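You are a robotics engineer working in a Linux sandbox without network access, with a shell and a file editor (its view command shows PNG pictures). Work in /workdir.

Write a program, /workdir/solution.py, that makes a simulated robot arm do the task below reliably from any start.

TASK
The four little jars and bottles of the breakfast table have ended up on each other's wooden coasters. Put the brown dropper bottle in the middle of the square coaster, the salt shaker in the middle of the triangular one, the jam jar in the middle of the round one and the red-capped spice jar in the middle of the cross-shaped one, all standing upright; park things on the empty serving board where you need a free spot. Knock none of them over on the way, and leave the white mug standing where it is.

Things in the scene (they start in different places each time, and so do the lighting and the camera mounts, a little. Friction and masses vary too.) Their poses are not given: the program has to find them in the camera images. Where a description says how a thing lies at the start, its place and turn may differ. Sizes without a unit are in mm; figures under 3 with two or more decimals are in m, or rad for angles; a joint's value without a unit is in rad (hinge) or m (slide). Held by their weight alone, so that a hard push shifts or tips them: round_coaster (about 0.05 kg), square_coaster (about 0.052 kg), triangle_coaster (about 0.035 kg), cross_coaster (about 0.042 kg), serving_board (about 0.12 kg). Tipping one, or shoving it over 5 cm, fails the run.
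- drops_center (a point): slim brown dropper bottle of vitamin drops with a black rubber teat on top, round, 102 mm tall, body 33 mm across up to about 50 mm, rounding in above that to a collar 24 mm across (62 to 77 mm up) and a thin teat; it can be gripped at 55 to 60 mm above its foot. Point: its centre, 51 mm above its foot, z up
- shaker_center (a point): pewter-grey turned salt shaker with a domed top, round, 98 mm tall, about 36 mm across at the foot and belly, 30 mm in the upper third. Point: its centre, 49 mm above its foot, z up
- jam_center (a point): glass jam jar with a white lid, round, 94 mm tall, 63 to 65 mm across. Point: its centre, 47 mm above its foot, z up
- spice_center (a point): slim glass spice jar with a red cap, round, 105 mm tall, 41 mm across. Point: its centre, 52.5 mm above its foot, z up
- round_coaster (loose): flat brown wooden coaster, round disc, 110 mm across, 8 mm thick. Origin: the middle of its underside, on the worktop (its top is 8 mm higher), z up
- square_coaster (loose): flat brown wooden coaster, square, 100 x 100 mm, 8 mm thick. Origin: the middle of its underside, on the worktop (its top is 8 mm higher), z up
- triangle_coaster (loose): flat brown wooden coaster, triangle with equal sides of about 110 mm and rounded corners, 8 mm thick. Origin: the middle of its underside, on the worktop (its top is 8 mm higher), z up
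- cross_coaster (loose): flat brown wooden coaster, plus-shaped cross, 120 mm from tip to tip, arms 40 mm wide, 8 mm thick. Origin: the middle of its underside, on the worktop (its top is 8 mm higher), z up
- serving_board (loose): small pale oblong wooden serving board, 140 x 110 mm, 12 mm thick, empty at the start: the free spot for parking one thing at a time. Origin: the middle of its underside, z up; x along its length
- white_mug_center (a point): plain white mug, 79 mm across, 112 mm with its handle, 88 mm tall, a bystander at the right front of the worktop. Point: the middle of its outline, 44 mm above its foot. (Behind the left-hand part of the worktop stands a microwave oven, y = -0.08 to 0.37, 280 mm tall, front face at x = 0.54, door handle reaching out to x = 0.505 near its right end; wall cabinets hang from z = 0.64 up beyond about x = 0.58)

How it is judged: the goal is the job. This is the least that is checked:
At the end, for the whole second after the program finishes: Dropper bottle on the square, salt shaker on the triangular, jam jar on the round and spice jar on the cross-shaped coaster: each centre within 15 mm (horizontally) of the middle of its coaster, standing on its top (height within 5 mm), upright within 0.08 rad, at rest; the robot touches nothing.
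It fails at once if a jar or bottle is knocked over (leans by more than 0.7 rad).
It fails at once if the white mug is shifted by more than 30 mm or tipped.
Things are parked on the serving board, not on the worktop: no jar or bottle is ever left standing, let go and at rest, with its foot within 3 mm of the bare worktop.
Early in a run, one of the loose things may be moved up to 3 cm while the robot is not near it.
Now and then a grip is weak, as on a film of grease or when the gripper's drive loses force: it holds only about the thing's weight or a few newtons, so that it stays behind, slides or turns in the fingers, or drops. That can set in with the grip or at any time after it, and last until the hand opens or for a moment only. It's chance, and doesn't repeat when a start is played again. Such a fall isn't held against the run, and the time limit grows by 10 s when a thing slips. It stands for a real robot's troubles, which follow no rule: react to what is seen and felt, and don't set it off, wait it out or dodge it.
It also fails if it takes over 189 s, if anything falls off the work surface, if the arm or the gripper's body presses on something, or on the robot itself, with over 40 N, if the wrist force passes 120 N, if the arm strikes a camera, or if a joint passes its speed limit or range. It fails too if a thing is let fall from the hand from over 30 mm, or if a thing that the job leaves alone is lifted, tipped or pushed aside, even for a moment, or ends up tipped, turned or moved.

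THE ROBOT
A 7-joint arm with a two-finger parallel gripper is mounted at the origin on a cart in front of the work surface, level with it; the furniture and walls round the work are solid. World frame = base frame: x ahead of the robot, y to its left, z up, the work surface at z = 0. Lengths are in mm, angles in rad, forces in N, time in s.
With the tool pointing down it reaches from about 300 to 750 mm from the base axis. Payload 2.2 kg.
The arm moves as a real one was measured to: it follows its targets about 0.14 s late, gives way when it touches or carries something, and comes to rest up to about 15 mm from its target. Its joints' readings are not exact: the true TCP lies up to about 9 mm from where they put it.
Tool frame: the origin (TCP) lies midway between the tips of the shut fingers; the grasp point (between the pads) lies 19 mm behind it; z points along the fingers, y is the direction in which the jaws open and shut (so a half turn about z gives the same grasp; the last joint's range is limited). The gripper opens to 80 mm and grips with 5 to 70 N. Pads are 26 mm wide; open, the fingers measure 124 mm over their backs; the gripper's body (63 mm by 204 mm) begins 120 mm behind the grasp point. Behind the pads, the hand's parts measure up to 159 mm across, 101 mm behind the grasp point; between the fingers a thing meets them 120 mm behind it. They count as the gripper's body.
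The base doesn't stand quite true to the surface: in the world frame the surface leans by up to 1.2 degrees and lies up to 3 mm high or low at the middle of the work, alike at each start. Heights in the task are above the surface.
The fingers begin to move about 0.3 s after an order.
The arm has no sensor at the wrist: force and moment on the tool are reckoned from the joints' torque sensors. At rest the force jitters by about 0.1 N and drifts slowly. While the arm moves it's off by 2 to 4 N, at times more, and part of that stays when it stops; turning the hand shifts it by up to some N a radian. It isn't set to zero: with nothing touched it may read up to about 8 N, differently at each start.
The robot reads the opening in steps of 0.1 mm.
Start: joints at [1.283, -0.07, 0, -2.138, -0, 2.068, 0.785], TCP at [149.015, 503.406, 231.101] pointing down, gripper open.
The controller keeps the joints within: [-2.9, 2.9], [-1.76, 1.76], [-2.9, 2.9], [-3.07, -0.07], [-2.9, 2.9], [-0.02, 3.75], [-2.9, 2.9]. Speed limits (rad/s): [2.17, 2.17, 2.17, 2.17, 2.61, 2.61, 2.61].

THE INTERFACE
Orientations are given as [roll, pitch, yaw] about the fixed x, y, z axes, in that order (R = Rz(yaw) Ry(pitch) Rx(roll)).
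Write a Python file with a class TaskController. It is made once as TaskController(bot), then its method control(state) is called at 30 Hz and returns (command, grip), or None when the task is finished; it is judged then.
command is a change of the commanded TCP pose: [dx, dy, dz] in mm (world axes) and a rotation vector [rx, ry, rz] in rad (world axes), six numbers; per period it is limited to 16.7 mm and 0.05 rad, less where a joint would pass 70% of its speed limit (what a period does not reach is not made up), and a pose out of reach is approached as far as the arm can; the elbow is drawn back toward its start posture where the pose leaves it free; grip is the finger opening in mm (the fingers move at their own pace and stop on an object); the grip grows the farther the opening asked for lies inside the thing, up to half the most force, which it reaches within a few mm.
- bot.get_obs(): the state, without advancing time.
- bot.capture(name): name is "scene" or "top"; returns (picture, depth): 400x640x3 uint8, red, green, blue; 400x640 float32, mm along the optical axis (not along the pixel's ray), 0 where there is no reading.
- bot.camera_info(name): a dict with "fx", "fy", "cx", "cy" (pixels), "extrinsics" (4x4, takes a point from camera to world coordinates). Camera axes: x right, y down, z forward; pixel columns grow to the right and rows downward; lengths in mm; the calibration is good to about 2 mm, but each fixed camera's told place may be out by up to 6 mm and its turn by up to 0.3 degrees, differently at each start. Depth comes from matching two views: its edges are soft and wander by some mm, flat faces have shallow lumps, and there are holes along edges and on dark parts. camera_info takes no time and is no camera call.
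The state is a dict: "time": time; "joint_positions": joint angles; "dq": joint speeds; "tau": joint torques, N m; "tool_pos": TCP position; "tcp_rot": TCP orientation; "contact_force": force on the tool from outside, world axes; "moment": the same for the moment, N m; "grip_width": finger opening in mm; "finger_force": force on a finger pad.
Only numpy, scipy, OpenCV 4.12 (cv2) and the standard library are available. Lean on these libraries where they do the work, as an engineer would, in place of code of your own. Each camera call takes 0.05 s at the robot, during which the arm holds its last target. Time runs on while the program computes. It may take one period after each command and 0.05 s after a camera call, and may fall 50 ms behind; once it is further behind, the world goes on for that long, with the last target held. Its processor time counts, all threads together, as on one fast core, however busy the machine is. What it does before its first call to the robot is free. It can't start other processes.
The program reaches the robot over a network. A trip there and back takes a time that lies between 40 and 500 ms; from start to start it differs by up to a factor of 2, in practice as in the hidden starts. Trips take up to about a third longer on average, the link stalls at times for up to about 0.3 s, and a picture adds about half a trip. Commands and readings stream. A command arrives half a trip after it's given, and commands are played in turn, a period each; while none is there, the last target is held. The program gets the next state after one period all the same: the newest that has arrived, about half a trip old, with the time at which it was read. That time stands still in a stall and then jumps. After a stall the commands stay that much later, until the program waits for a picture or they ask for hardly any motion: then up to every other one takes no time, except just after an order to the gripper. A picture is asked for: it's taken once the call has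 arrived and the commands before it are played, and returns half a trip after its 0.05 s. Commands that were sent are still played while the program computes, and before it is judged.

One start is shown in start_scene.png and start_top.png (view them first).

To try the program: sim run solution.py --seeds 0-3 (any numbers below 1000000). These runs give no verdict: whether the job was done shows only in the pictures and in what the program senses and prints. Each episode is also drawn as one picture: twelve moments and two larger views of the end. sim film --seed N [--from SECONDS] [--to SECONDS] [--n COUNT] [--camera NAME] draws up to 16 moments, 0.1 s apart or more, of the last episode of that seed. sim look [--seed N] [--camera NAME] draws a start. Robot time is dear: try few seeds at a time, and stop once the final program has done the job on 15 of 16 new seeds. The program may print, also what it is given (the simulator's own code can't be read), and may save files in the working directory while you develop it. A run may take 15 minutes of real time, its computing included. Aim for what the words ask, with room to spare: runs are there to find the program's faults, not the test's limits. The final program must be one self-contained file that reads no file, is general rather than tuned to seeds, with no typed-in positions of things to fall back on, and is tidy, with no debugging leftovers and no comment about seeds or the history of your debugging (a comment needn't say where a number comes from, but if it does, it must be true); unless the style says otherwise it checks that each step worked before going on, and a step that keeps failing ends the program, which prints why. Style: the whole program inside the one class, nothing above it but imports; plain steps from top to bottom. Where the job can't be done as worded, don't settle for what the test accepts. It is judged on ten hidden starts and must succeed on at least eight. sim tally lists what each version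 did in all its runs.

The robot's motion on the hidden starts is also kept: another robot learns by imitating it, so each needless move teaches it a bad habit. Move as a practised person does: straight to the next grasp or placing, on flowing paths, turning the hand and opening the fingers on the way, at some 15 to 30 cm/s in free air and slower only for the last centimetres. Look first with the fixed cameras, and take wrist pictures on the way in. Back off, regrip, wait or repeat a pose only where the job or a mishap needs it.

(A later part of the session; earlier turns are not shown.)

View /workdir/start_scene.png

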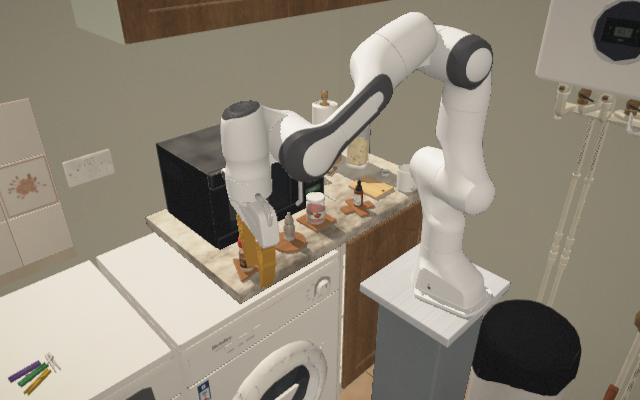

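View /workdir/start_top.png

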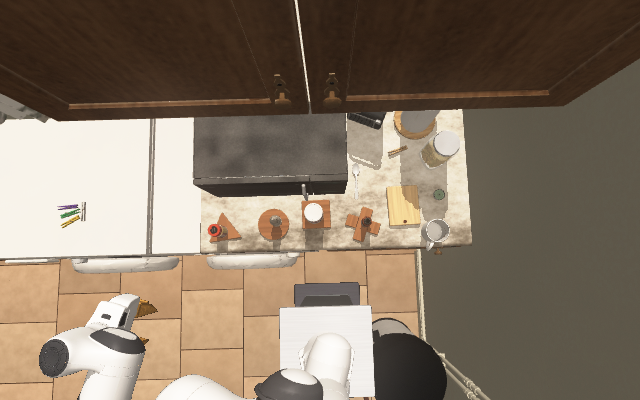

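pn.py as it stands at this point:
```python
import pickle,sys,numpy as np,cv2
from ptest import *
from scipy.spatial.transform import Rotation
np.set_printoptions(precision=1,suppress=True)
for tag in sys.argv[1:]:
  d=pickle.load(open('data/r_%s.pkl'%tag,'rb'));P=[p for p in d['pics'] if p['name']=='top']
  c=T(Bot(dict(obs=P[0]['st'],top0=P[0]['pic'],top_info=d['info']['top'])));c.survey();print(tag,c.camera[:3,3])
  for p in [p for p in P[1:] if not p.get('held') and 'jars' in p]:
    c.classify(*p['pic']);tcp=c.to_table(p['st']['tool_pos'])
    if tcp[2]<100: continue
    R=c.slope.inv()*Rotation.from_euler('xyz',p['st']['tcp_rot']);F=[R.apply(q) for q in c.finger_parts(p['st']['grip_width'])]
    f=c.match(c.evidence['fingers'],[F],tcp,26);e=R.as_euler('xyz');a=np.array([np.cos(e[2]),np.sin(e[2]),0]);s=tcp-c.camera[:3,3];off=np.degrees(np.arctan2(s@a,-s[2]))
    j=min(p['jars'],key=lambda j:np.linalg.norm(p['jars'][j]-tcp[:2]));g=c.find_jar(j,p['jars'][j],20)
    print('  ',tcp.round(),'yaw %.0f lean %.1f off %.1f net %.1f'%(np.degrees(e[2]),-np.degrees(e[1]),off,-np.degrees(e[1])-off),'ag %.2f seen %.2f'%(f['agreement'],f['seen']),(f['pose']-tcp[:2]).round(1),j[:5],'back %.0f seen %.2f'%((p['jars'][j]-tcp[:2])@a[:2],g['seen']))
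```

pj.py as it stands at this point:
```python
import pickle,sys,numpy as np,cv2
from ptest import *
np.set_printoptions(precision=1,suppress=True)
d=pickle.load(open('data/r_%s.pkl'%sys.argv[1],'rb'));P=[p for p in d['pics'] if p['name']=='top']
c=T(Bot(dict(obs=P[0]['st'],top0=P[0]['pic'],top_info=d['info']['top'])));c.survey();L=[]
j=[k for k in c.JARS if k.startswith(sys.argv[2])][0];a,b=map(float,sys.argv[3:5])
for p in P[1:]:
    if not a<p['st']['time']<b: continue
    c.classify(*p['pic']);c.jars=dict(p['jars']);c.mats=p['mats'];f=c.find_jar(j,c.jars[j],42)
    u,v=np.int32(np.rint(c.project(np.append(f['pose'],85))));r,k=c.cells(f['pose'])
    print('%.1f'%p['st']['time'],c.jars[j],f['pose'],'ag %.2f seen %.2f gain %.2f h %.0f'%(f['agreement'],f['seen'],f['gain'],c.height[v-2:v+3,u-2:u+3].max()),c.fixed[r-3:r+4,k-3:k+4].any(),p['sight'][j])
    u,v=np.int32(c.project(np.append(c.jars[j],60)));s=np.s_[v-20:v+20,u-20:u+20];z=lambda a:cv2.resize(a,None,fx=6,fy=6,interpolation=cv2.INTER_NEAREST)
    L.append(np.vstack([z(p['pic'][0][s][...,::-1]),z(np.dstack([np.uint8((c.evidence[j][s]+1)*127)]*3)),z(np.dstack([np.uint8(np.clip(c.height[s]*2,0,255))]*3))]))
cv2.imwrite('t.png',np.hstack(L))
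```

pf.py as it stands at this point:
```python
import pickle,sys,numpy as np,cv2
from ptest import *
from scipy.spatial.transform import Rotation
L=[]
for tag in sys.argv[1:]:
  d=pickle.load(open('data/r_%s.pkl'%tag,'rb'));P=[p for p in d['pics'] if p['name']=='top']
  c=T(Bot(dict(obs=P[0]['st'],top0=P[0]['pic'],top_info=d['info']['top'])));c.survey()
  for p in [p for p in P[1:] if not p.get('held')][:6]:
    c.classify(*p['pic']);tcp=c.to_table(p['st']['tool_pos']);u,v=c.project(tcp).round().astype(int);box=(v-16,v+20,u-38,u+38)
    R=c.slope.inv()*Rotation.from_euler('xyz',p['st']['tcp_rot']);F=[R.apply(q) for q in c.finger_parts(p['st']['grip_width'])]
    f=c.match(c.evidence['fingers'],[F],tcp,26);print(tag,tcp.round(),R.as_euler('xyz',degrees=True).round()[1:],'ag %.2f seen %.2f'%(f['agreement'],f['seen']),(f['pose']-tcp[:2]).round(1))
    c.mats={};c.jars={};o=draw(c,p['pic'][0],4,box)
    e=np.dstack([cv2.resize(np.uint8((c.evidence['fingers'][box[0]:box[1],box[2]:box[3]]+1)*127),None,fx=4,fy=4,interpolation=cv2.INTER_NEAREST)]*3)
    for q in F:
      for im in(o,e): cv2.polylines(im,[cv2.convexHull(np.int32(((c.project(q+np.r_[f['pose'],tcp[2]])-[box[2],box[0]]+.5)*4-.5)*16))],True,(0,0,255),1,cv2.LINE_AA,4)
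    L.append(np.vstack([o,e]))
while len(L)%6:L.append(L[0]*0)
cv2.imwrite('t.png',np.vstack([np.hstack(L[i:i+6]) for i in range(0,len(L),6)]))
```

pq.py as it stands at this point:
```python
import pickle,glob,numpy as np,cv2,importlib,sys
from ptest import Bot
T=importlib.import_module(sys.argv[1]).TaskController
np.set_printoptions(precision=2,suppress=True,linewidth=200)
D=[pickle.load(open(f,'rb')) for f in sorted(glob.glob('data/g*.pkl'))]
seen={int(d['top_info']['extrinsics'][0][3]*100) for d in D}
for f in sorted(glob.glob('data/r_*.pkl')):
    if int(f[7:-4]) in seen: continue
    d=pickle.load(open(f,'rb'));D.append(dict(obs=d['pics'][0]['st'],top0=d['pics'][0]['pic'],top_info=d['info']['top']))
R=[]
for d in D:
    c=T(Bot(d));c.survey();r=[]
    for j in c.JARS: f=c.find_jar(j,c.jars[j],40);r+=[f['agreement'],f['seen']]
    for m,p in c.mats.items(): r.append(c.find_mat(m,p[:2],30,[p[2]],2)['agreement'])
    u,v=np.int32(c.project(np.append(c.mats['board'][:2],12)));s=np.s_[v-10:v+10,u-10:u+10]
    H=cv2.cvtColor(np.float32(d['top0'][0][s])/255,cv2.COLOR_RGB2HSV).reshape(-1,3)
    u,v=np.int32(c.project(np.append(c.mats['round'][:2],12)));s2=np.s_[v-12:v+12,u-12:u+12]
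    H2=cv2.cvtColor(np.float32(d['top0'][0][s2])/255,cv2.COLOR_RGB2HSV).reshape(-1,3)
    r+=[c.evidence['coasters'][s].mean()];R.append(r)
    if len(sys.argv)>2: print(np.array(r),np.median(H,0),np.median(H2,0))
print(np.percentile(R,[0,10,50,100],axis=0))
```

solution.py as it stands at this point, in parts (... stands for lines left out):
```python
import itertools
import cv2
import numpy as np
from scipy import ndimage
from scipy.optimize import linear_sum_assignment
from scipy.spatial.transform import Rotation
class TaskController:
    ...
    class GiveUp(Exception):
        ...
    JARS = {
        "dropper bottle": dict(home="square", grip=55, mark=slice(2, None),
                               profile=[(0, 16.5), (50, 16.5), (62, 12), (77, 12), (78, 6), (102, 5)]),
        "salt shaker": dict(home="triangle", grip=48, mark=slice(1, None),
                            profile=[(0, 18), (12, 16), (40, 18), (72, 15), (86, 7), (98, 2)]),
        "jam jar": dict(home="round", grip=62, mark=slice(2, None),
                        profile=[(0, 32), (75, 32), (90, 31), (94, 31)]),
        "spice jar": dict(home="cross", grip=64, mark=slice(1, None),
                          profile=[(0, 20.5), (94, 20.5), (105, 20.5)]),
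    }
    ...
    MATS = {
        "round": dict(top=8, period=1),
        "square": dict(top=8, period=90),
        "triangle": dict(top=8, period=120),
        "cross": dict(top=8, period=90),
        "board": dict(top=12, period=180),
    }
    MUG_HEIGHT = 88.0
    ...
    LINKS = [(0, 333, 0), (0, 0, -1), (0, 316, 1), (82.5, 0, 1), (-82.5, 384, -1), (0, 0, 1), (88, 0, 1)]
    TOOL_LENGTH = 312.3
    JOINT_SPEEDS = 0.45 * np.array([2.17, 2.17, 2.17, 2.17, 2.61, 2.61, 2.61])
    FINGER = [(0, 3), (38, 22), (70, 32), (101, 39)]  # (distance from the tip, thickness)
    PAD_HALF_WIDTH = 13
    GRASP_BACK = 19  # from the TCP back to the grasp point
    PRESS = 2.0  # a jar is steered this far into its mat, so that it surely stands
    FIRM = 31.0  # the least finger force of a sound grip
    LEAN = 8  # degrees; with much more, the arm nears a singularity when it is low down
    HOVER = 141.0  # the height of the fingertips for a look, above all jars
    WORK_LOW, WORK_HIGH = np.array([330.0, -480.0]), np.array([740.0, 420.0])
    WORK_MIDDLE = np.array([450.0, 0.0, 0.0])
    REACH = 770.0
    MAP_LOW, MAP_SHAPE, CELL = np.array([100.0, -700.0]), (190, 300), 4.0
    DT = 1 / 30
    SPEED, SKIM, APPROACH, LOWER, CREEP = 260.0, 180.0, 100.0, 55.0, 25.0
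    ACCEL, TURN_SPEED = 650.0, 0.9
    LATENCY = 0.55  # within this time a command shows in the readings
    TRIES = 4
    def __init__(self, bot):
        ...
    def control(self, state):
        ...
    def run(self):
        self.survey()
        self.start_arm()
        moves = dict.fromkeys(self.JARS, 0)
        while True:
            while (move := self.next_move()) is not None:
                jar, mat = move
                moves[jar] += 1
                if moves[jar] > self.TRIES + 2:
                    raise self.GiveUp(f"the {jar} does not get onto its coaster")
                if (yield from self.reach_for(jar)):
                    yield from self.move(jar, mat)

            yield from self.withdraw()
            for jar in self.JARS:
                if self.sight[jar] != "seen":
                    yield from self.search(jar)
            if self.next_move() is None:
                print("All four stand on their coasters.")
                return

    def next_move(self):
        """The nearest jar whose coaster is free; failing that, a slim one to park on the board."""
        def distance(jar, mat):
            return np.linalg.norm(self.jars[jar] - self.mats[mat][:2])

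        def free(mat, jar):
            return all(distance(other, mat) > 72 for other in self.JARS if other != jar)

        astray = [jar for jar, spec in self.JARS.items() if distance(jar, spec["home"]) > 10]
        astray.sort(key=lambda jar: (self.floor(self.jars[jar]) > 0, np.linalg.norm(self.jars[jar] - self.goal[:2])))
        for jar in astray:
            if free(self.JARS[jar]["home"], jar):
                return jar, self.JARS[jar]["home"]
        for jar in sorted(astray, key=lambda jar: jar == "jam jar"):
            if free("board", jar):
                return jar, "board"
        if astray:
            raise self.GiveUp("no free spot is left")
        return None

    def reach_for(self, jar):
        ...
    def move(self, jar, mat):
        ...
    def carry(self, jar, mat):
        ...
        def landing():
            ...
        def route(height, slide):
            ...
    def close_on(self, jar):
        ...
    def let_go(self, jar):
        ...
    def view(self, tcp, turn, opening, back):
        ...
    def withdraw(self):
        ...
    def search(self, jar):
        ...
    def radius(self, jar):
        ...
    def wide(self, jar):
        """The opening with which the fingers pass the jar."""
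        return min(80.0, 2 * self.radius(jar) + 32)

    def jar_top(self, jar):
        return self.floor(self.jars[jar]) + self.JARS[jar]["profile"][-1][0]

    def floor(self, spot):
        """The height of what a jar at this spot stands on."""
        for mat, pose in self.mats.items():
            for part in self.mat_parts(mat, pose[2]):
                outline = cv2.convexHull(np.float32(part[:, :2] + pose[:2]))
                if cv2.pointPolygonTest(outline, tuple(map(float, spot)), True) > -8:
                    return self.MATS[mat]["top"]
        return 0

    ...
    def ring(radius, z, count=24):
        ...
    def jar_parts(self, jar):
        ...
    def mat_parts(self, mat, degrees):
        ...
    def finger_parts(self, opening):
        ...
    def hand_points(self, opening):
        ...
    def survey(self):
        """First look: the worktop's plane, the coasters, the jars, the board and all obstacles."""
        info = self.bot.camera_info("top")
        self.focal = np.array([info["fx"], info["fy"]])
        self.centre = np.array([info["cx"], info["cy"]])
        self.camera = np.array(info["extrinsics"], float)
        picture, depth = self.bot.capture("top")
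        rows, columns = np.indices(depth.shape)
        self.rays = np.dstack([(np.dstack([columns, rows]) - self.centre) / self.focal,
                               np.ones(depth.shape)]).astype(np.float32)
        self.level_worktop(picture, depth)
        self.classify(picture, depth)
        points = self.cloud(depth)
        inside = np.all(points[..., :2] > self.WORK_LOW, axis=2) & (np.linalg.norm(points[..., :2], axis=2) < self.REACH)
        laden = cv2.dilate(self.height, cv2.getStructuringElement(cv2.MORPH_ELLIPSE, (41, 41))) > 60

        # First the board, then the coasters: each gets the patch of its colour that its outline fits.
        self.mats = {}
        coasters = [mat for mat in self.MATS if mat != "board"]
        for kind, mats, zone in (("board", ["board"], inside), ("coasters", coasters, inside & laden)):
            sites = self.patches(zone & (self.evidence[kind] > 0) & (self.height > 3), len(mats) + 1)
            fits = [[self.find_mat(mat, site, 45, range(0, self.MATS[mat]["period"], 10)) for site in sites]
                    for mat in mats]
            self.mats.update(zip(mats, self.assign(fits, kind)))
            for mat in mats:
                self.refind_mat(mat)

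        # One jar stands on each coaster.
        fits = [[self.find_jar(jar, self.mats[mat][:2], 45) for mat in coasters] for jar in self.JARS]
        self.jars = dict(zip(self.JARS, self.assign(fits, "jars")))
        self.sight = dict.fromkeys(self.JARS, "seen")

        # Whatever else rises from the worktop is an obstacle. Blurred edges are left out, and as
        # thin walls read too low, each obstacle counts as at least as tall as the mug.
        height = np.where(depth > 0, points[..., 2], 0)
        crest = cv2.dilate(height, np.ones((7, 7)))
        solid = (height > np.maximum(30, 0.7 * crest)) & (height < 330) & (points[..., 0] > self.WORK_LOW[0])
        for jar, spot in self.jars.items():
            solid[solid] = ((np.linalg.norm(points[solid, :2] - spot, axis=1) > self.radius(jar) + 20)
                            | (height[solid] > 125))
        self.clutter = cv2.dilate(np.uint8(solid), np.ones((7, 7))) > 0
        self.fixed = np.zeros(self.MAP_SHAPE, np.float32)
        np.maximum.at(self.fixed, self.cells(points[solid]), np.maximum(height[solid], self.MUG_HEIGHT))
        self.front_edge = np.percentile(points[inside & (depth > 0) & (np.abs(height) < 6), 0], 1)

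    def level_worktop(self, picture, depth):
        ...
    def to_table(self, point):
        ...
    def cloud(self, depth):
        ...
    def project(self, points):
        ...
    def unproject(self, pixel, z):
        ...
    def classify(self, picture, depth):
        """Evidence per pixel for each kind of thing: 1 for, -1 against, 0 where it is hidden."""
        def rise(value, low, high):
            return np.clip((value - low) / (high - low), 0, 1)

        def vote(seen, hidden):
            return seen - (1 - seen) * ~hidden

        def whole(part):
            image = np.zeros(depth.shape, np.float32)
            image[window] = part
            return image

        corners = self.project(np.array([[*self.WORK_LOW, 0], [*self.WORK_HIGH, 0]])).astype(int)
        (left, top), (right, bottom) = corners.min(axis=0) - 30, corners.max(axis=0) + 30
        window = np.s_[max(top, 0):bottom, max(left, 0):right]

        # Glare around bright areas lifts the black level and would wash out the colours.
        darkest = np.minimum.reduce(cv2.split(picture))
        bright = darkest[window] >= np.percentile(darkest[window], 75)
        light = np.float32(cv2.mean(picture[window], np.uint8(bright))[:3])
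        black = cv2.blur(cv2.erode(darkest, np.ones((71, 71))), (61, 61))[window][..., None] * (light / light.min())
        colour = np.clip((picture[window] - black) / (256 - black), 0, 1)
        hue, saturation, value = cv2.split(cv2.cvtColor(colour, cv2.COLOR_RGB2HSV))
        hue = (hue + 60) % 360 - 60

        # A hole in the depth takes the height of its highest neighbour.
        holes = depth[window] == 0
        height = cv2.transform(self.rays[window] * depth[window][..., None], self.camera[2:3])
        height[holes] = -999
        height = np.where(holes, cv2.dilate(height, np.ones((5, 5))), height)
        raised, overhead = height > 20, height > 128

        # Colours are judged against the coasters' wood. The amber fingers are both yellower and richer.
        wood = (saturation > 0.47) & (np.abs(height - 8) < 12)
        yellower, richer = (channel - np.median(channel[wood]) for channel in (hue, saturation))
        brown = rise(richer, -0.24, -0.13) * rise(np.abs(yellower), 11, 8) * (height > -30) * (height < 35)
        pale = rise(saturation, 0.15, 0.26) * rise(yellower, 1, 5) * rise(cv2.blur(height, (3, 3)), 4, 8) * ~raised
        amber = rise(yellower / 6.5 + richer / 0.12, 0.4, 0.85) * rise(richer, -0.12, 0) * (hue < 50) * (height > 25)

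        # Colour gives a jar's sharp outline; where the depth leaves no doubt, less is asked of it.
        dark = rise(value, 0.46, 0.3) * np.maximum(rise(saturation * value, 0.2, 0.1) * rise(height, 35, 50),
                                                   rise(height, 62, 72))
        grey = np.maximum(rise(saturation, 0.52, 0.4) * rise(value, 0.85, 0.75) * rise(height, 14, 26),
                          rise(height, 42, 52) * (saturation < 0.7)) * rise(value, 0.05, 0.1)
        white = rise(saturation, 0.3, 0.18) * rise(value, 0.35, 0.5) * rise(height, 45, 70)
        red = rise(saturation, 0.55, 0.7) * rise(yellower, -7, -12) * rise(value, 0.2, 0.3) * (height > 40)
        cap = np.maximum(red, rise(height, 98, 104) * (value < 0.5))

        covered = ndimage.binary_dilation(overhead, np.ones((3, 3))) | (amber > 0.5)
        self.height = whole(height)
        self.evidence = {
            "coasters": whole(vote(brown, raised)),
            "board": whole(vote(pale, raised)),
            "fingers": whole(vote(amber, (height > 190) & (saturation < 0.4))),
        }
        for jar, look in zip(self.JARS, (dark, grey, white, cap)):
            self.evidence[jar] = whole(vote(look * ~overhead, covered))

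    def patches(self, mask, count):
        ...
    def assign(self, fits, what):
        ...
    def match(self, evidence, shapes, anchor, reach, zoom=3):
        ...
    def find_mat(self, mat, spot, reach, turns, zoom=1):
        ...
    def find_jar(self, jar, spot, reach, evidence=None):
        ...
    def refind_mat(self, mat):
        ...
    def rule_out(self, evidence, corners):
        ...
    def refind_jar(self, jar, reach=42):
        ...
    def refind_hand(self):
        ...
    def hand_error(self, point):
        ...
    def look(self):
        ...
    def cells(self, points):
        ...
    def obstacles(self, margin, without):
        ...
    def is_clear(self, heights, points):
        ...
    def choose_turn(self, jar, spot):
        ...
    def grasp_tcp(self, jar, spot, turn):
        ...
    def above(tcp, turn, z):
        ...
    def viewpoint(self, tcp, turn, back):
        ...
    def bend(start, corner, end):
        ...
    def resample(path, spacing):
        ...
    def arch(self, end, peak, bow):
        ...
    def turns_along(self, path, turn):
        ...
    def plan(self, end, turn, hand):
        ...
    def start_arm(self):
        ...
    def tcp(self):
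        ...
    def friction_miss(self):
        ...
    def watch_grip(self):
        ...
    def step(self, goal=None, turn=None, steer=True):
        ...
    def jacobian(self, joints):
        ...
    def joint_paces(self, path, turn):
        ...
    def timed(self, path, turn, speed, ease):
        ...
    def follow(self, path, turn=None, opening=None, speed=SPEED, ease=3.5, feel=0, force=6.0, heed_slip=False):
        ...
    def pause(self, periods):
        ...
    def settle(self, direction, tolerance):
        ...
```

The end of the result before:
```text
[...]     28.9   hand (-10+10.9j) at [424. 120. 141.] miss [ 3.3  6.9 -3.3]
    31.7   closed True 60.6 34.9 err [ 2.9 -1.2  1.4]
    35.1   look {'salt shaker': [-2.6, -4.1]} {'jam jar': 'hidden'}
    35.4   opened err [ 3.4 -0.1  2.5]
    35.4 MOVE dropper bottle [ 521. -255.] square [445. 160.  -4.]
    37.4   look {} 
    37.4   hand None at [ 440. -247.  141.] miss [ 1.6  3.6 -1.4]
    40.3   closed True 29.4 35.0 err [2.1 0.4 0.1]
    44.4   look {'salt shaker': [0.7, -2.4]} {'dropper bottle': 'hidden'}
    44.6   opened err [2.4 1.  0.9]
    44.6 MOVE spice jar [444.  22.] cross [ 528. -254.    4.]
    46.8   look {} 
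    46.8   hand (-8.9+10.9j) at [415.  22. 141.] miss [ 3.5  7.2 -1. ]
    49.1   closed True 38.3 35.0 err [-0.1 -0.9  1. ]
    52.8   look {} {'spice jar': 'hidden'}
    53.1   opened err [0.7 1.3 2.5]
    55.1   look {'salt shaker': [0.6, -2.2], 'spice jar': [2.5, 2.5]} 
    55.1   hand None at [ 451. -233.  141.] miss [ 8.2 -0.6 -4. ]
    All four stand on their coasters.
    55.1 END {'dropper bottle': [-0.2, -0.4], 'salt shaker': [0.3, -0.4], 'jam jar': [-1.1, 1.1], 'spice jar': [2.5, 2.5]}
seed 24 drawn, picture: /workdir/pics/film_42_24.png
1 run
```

```bash
cd /workdir && python3 pn.py 37156 | cut -c1-130; python3 pj.py 37156 salt 27 60; cp t.png s.png; python3 pf.py 37156 >/dev/null
```

View /workdir/s.png

View /workdir/t.png

```text
37156 [ 357.5  -21.7 1371.3]
   [395. 323. 142.] yaw 4 lean 17.9 off 2.9 net 15.0 ag 0.90 seen 0.46 [-10.9   7.5] spice back 29 seen 0.82
   [ 428. -174.  143.] yaw -13 lean 19.5 off 4.8 net 14.7 ag 0.48 seen 0.28 [-13.4  15.2] salt  back 2 seen 0.73
   [ 451. -139.  152.] yaw -12 lean 8.3 off 5.4 net 2.9 ag 0.00 seen 0.00 [-13.4 -18.8] salt  back -10 seen 0.00
   [ 407. -130.  144.] yaw -13 lean 17.5 off 3.4 net 14.1 ag 0.95 seen 0.43 [-7.8 12.5] salt  back 32 seen 0.88
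   [ 409. -150.  142.] yaw -11 lean 18.9 off 3.5 net 15.4 ag 0.92 seen 0.47 [-8.  12.2] salt  back 26 seen 0.89
   [437. 117. 138.] yaw -28 lean 14.2 off 0.3 net 14.0 ag 0.95 seen 0.42 [-10.   10.9] jam j back -2 seen 0.56
   [ 450. -257.  140.] yaw -6 lean 13.5 off 5.4 net 8.1 ag 0.04 seen 0.00 [-23.3  15.6] dropp back 71 seen 0.70
   [427.  18. 140.] yaw -1 lean 17.8 off 3.2 net 14.6 ag 0.88 seen 0.48 [-8.9 10.9] spice back 16 seen 0.86
   [ 467. -247.  137.] yaw -16 lean 13.2 off 7.7 net 5.5 ag 0.00 seen 0.00 [-17.7  19.7] spice back 62 seen 0.86
28.9 [427.1 324.5] [427.1 324.5] ag 0.99 seen 0.86 gain 0.00 h 104 False seen
35.1 [424.6 320.3] [424.6 319.8] ag 0.95 seen 0.91 gain 0.00 h 101 False seen
37.4 [424.  320.9] [424.  320.9] ag 0.97 seen 0.93 gain 0.00 h 100 False seen
44.4 [424.7 318.5] [425.  318.7] ag 0.97 seen 0.79 gain 0.00 h 100 False seen
46.8 [425.2 319.6] [425.2 319. ] ag 0.97 seen 0.89 gain 0.00 h 100 False seen
52.8 [424.7 321.2] [424.7 321.8] ag 0.96 seen 0.92 gain 0.00 h 100 False seen
55.1 [425.2 319. ] [425.2 318.5] ag 0.96 seen 0.91 gain 0.00 h 100 False seen
```

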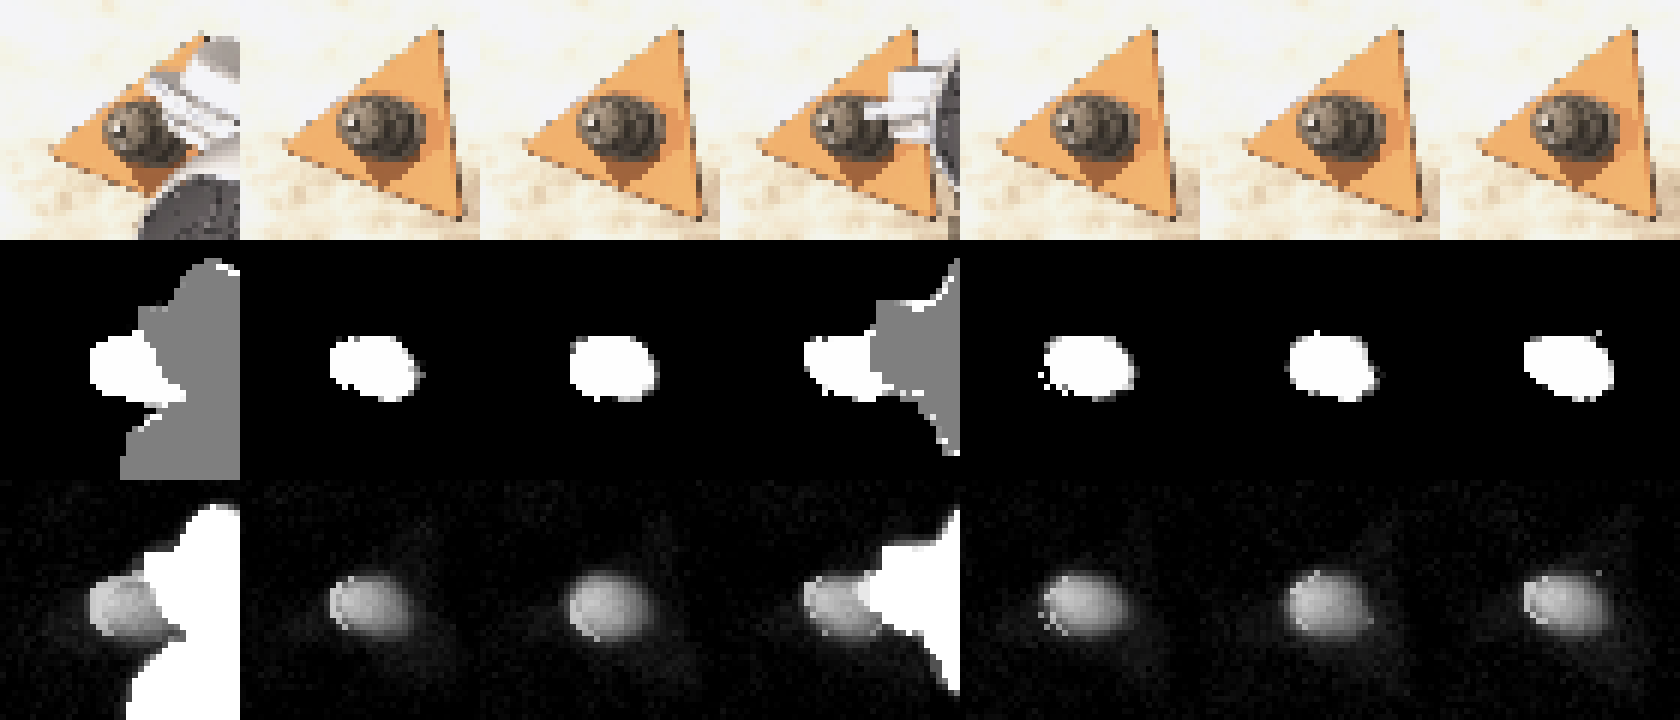

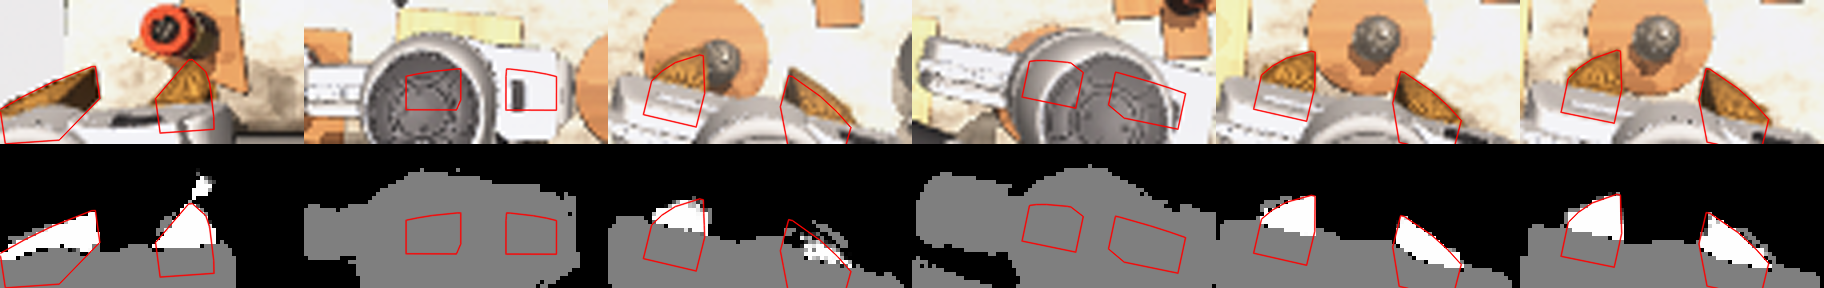

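```bash
cd /workdir && cat > ed.py <<'E'
exec(open('edl.py').read())
rep('''raised, overhead = height > 20, height > 128''','''raised, overhead = height > 20, cv2.dilate(height, np.ones((5, 5))) > 128''')
rep('''        covered = ndimage.binary_dilation(overhead, np.ones((3, 3))) | (amber > 0.5)
''','')
rep('vote(look * ~overhead, covered)','vote(look * ~overhead, overhead | (amber > 0.5))')
rep('''        inside = np.all(points[..., :2] > self.WORK_LOW, axis=2) & (np.linalg.norm(points[..., :2], axis=2) < self.REACH)
''','''        spots = points[..., :2]
        inside = np.all(spots > self.WORK_LOW, axis=2) & (np.linalg.norm(spots, axis=2) < self.REACH)
''')
rep('''            solid[solid] = ((np.linalg.norm(points[solid, :2] - spot, axis=1) > self.radius(jar) + 20)
                            | (height[solid] > 125))
''','''            solid[solid] = (np.linalg.norm(spots[solid] - spot, axis=1) > self.radius(jar) + 20) | (height[solid] > 125)
''')
rep('''                print("All four stand on their coasters.")
''','''                offsets = ", ".join(f"{jar} {self.distance(jar, spec['home']):.0f}" for jar, spec in self.JARS.items())
                print(f"All four stand on their coasters; mm from the middle: {offsets}.")
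''')
between('''        def distance(jar, mat):''','''        astray.sort''','''        def free(mat, jar):
            return all(self.distance(other, mat) > 72 for other in self.JARS if other != jar)

        astray = [jar for jar, spec in self.JARS.items() if self.distance(jar, spec["home"]) > 10]
''')
rep('''    def floor(self, spot):''','''    def distance(self, jar, mat):
        return np.linalg.norm(self.jars[jar] - self.mats[mat][:2])

    def floor(self, spot):''')
save()
E
python3 ed.py; awk 'length>120{print FILENAME":"FNR": "length}' solution.py; python3 pq.py solution; sed -n 1,290p solution.py
```

```text
[[ 0.78  0.71  0.78  0.81  0.94  0.89  0.88  0.83  0.78  0.9   0.81  0.75  0.84 -1.  ]
 [ 0.84  0.75  0.87  0.83  0.95  0.9   0.92  0.85  0.83  0.92  0.85  0.84  0.88 -1.  ]
 [ 0.9   0.78  0.96  0.88  0.97  0.91  0.96  0.88  0.88  0.95  0.91  0.92  0.92 -1.  ]
 [ 0.98  0.84  1.    0.95  0.99  0.95  0.99  0.92  0.93  0.98  0.97  0.98  0.96 -1.  ]]
import itertools

import cv2
import numpy as np
from scipy import ndimage
from scipy.optimize import linear_sum_assignment
from scipy.spatial.transform import Rotation


class TaskController:
    """Moves four jars onto their own coasters, parking one on the board where a spot is needed.

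    Lengths are in mm, in the table frame: the world frame levelled to the worktop as the top
    camera sees it. Above each jar the hand leans back so that this camera sees the fingertips,
    which ties the arm's readings to the picture. Coasters and board together are called mats.
    The steps are generators that yield one (command, grip) per period.
    """

    class GiveUp(Exception):
        """The job cannot go on; the text says why."""

    # grip: height of the grasp point above the foot; profile: (height, radius) from foot to top;
    # mark: the part of the profile that is matched in the picture.
    JARS = {
        "dropper bottle": dict(home="square", grip=55, mark=slice(2, None),
                               profile=[(0, 16.5), (50, 16.5), (62, 12), (77, 12), (78, 6), (102, 5)]),
        "salt shaker": dict(home="triangle", grip=48, mark=slice(1, None),
                            profile=[(0, 18), (12, 16), (40, 18), (72, 15), (86, 7), (98, 2)]),
        "jam jar": dict(home="round", grip=62, mark=slice(2, None),
                        profile=[(0, 32), (75, 32), (90, 31), (94, 31)]),
        "spice jar": dict(home="cross", grip=64, mark=slice(1, None),
                          profile=[(0, 20.5), (94, 20.5), (105, 20.5)]),
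    }
    # top: thickness; period: the turn in degrees after which the outline repeats.
    MATS = {
        "round": dict(top=8, period=1),
        "square": dict(top=8, period=90),
        "triangle": dict(top=8, period=120),
        "cross": dict(top=8, period=90),
        "board": dict(top=12, period=180),
    }
    MUG_HEIGHT = 88.0

    # The arm's links as (a, d, twist in quarter turns), and the TCP's distance from the last joint.
    LINKS = [(0, 333, 0), (0, 0, -1), (0, 316, 1), (82.5, 0, 1), (-82.5, 384, -1), (0, 0, 1), (88, 0, 1)]
    TOOL_LENGTH = 312.3
    JOINT_SPEEDS = 0.45 * np.array([2.17, 2.17, 2.17, 2.17, 2.61, 2.61, 2.61])

    FINGER = [(0, 3), (38, 22), (70, 32), (101, 39)]  # (distance from the tip, thickness)
    PAD_HALF_WIDTH = 13
    GRASP_BACK = 19  # from the TCP back to the grasp point
    PRESS = 2.0  # a jar is steered this far into its mat, so that it surely stands
    FIRM = 31.0  # the least finger force of a sound grip
    LEAN = 8  # degrees; with much more, the arm nears a singularity when it is low down
    HOVER = 141.0  # the height of the fingertips for a look, above all jars

    WORK_LOW, WORK_HIGH = np.array([330.0, -480.0]), np.array([740.0, 420.0])
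    WORK_MIDDLE = np.array([450.0, 0.0, 0.0])
    REACH = 770.0
    MAP_LOW, MAP_SHAPE, CELL = np.array([100.0, -700.0]), (190, 300), 4.0

    DT = 1 / 30
    SPEED, SKIM, APPROACH, LOWER, CREEP = 260.0, 180.0, 100.0, 55.0, 25.0
    ACCEL, TURN_SPEED = 650.0, 0.9
    LATENCY = 0.55  # within this time a command shows in the readings
    TRIES = 4

    def __init__(self, bot):
        self.bot = bot
        self.state = bot.get_obs()
        self.steps = self.run()

    def control(self, state):
        self.state = state
        try:
            return next(self.steps, None)
        except self.GiveUp as reason:
            print(f"Giving up: {reason}.")
            return None

    # ------------------------------------------------------------------ the job

    def run(self):
        self.survey()
        self.start_arm()
        moves = dict.fromkeys(self.JARS, 0)
        while True:
            while (move := self.next_move()) is not None:
                jar, mat = move
                moves[jar] += 1
                if moves[jar] > self.TRIES + 2:
                    raise self.GiveUp(f"the {jar} does not get onto its coaster")
                if (yield from self.reach_for(jar)):
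                    yield from self.move(jar, mat)

            yield from self.withdraw()
            for jar in self.JARS:
                if self.sight[jar] != "seen":
                    yield from self.search(jar)
            if self.next_move() is None:
                offsets = ", ".join(f"{jar} {self.distance(jar, spec['home']):.0f}" for jar, spec in self.JARS.items())
                print(f"All four stand on their coasters; mm from the middle: {offsets}.")
                return

    def next_move(self):
        """The nearest jar whose coaster is free; failing that, a slim one to park on the board."""
        def free(mat, jar):
            return all(self.distance(other, mat) > 72 for other in self.JARS if other != jar)

        astray = [jar for jar, spec in self.JARS.items() if self.distance(jar, spec["home"]) > 10]
        astray.sort(key=lambda jar: (self.floor(self.jars[jar]) > 0, np.linalg.norm(self.jars[jar] - self.goal[:2])))
        for jar in astray:
            if free(self.JARS[jar]["home"], jar):
                return jar, self.JARS[jar]["home"]
        for jar in sorted(astray, key=lambda jar: jar == "jam jar"):
            if free("board", jar):
                return jar, "board"
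        if astray:
            raise self.GiveUp("no free spot is left")
        return None

    def reach_for(self, jar):
        """Brings the open fingers around a jar; false if that went wrong."""
        # Stop short of the jar to see where it and the fingers really are.
        turn = self.choose_turn(jar, self.jars[jar])
        yield from self.view(self.grasp_tcp(jar, self.jars[jar], turn), turn, self.wide(jar), back=20)
        if self.sight[jar] == "missing":
            yield from self.search(jar)
            return False

        # Glide down around it; a wide side step has to end before the fingers enter.
        grasp = self.grasp_tcp(jar, self.jars[jar], turn)
        mouth = self.above(grasp, turn, self.jar_top(jar) + 12)
        path = list(self.bend(self.goal, self.above(grasp, turn, self.HOVER - 4), mouth))
        sideways, room = turn.apply([0, 1, 0]), self.wide(jar) / 2 - self.radius(jar)
        if abs(sideways @ (mouth - self.goal)) > room - 1:
            yield from self.follow(path)
            yield from self.settle(sideways, room - 3)
            path = [mouth]
        if (yield from self.follow([*path, grasp], turn, speed=self.APPROACH, feel=90, force=8.0)):
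            print(f"The fingers touched something on the way down to the {jar}.")
            yield from self.let_go(jar)
            return False
        return True

    def move(self, jar, mat):
        """Grips the jar and carries it to a mat. A grip that fails at the outset is taken anew on the spot."""
        grasp = self.goal
        for _ in range(self.TRIES):
            if not (yield from self.close_on(jar)):
                print(f"No firm grip on the {jar}.")
                missed = self.state["grip_width"] < 2 * self.radius(jar) - 12
                yield from self.let_go(jar)
                if missed:
                    return
            elif (yield from self.carry(jar, mat)):
                return
            elif self.goal[2] > grasp[2] + 4:
                yield from self.follow([self.goal, grasp], speed=self.LOWER)

    def carry(self, jar, mat):
        """Stands the held jar in the middle of a mat; false if it slipped as it was lifted off."""
        source, source_turn, start = self.jars[jar], self.turn, self.goal
        hold = self.turn.inv().apply(np.append(source, self.floor(source)) - self.tcp()) * [1, 0, 1]
        spot = self.mats[mat][:2]
        turn = self.choose_turn(jar, spot)

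        def landing():
            """The TCP at which the held jar is pressed lightly onto its spot."""
            return np.append(spot, self.floor(spot) - self.PRESS) - turn.apply(hold)

        def route(height, slide):
            load = self.turn.inv().apply(self.ring(self.radius(jar), -slide, 10)) + hold
            hand = np.vstack([self.hand_points(2 * self.radius(jar)), load])
            return self.plan(landing() + [0, 0, height + slide], turn, hand)

        # Lift it, carry it over and lower it in one sweep.
        self.clear_height = self.goal[2] + 18
        yield from self.follow([*route(22, 0), landing()], turn, heed_slip=True, feel=30, ease=2.2)

        # After a slip the jar may hang lower: take it to the nearer end and feel for the landing.
        got_away = not self.slipped or np.linalg.norm(self.goal - start) > 30
        if self.slipped:
            print(f"The grip on the {jar} is slipping.")
            yield from self.pause(8)
            if np.linalg.norm((self.goal + source_turn.apply(hold))[:2] - source) < 40:
                spot, turn = source, source_turn
            elif self.held and np.linalg.norm((self.goal - landing())[:2]) > 40:
                self.clear_height = self.goal[2] + 15
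                yield from self.follow(route(12, 35), turn)
            self.clear_height = 0.0
            if self.held:
                slow_from = np.append(landing()[:2], min(self.goal[2], landing()[2] + 45))
                if not (yield from self.follow([self.goal, slow_from], turn, speed=self.APPROACH, feel=99)):
                    yield from self.follow([self.goal, landing()], speed=self.CREEP, feel=99, force=5.0)

        # Let go once it is down, or look for the jar if it has left the fingers.
        if self.held:
            yield from self.settle(np.array([0, 0, 1]), self.PRESS + 4.5)
        lost = not self.held
        self.jars[jar] = self.lost_at if lost else spot
        yield from self.let_go(jar)
        if lost:
            yield from self.search(jar)
        return got_away or lost

    def close_on(self, jar):
        """Closes the fingers; true if they come to rest, firmly, on something as wide as the jar."""
        width = 2 * self.radius(jar)
        self.opening = width - 23
        widths = []
        while len(widths) < 75:
            yield self.step(steer=self.state["grip_width"] > self.wide(jar) - 1)
            widths.append(self.state["grip_width"])
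            if len(widths) > 4 and np.ptp(widths[-4:]) < 0.35 and widths[-1] < min(width + 2, widths[0] - 2):
                break
        if not (width - 12 < widths[-1] < width + 2 and self.state["finger_force"] > self.FIRM):
            return False
        self.held, self.held_width, self.firm_at, self.slipped = jar, widths[-1], self.state["time"], False
        return True

    def let_go(self, jar):
        """Opens the fingers, and uses the wait for a look at the rest of the table."""
        self.held, self.beside, self.sight[jar] = None, jar, "hidden"
        self.opening, self.clear_height = self.wide(jar), self.jar_top(jar) + 8
        yield self.step(steer=False)
        self.look()
        for _ in range(60):
            if self.state["grip_width"] > 2 * self.radius(jar) + 3:
                return
            yield self.step(steer=False)
        raise self.GiveUp("the fingers do not open")

    def view(self, tcp, turn, opening, back):
        """Goes to a viewpoint for `tcp`, turning the hand and setting the fingers on the way, and looks."""
        hover, leaning = self.viewpoint(tcp, turn, back)
        yield from self.follow(self.plan(hover, leaning, self.hand_points(opening)), leaning, opening)
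        self.beside, self.clear_height = None, 0.0
        yield from self.pause(4)
        self.look()
        self.refind_hand()

    def withdraw(self):
        """Draws the hand up and back, and looks at what was under it."""
        yield from self.view(self.goal, self.turn, self.opening, back=50)

    def search(self, jar):
        """Finds a jar that has not been seen where it was left."""
        print(f"Looking for the {jar}.")
        for _ in range(self.TRIES):
            yield from self.withdraw()
            if self.sight[jar] != "seen":
                self.refind_jar(jar, 200)
            if self.sight[jar] == "seen":
                return
        raise self.GiveUp(f"the {jar} is not standing anywhere near; it must have fallen over")

    # ------------------------------------------------------------------ shapes

    def radius(self, jar):
        return self.JARS[jar]["profile"][0][1]

    def wide(self, jar):
        """The opening with which the fingers pass the jar."""
        return min(80.0, 2 * self.radius(jar) + 32)

    def jar_top(self, jar):
        return self.floor(self.jars[jar]) + self.JARS[jar]["profile"][-1][0]

    def distance(self, jar, mat):
        return np.linalg.norm(self.jars[jar] - self.mats[mat][:2])

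    def floor(self, spot):
        """The height of what a jar at this spot stands on."""
        for mat, pose in self.mats.items():
            for part in self.mat_parts(mat, pose[2]):
                outline = cv2.convexHull(np.float32(part[:, :2] + pose[:2]))
                if cv2.pointPolygonTest(outline, tuple(map(float, spot)), True) > -8:
                    return self.MATS[mat]["top"]
        return 0

    @staticmethod
    def ring(radius, z, count=24):
        angle = np.linspace(0, 2 * np.pi, count, endpoint=False)
        return np.column_stack([radius * np.cos(angle), radius * np.sin(angle), np.full(count, z)])

    def jar_parts(self, jar):
        """The jar's marked part as convex pieces, about its foot."""
        spec = self.JARS[jar]
        rings = [self.ring(radius, z) for z, radius in spec["profile"][spec["mark"]]]
```

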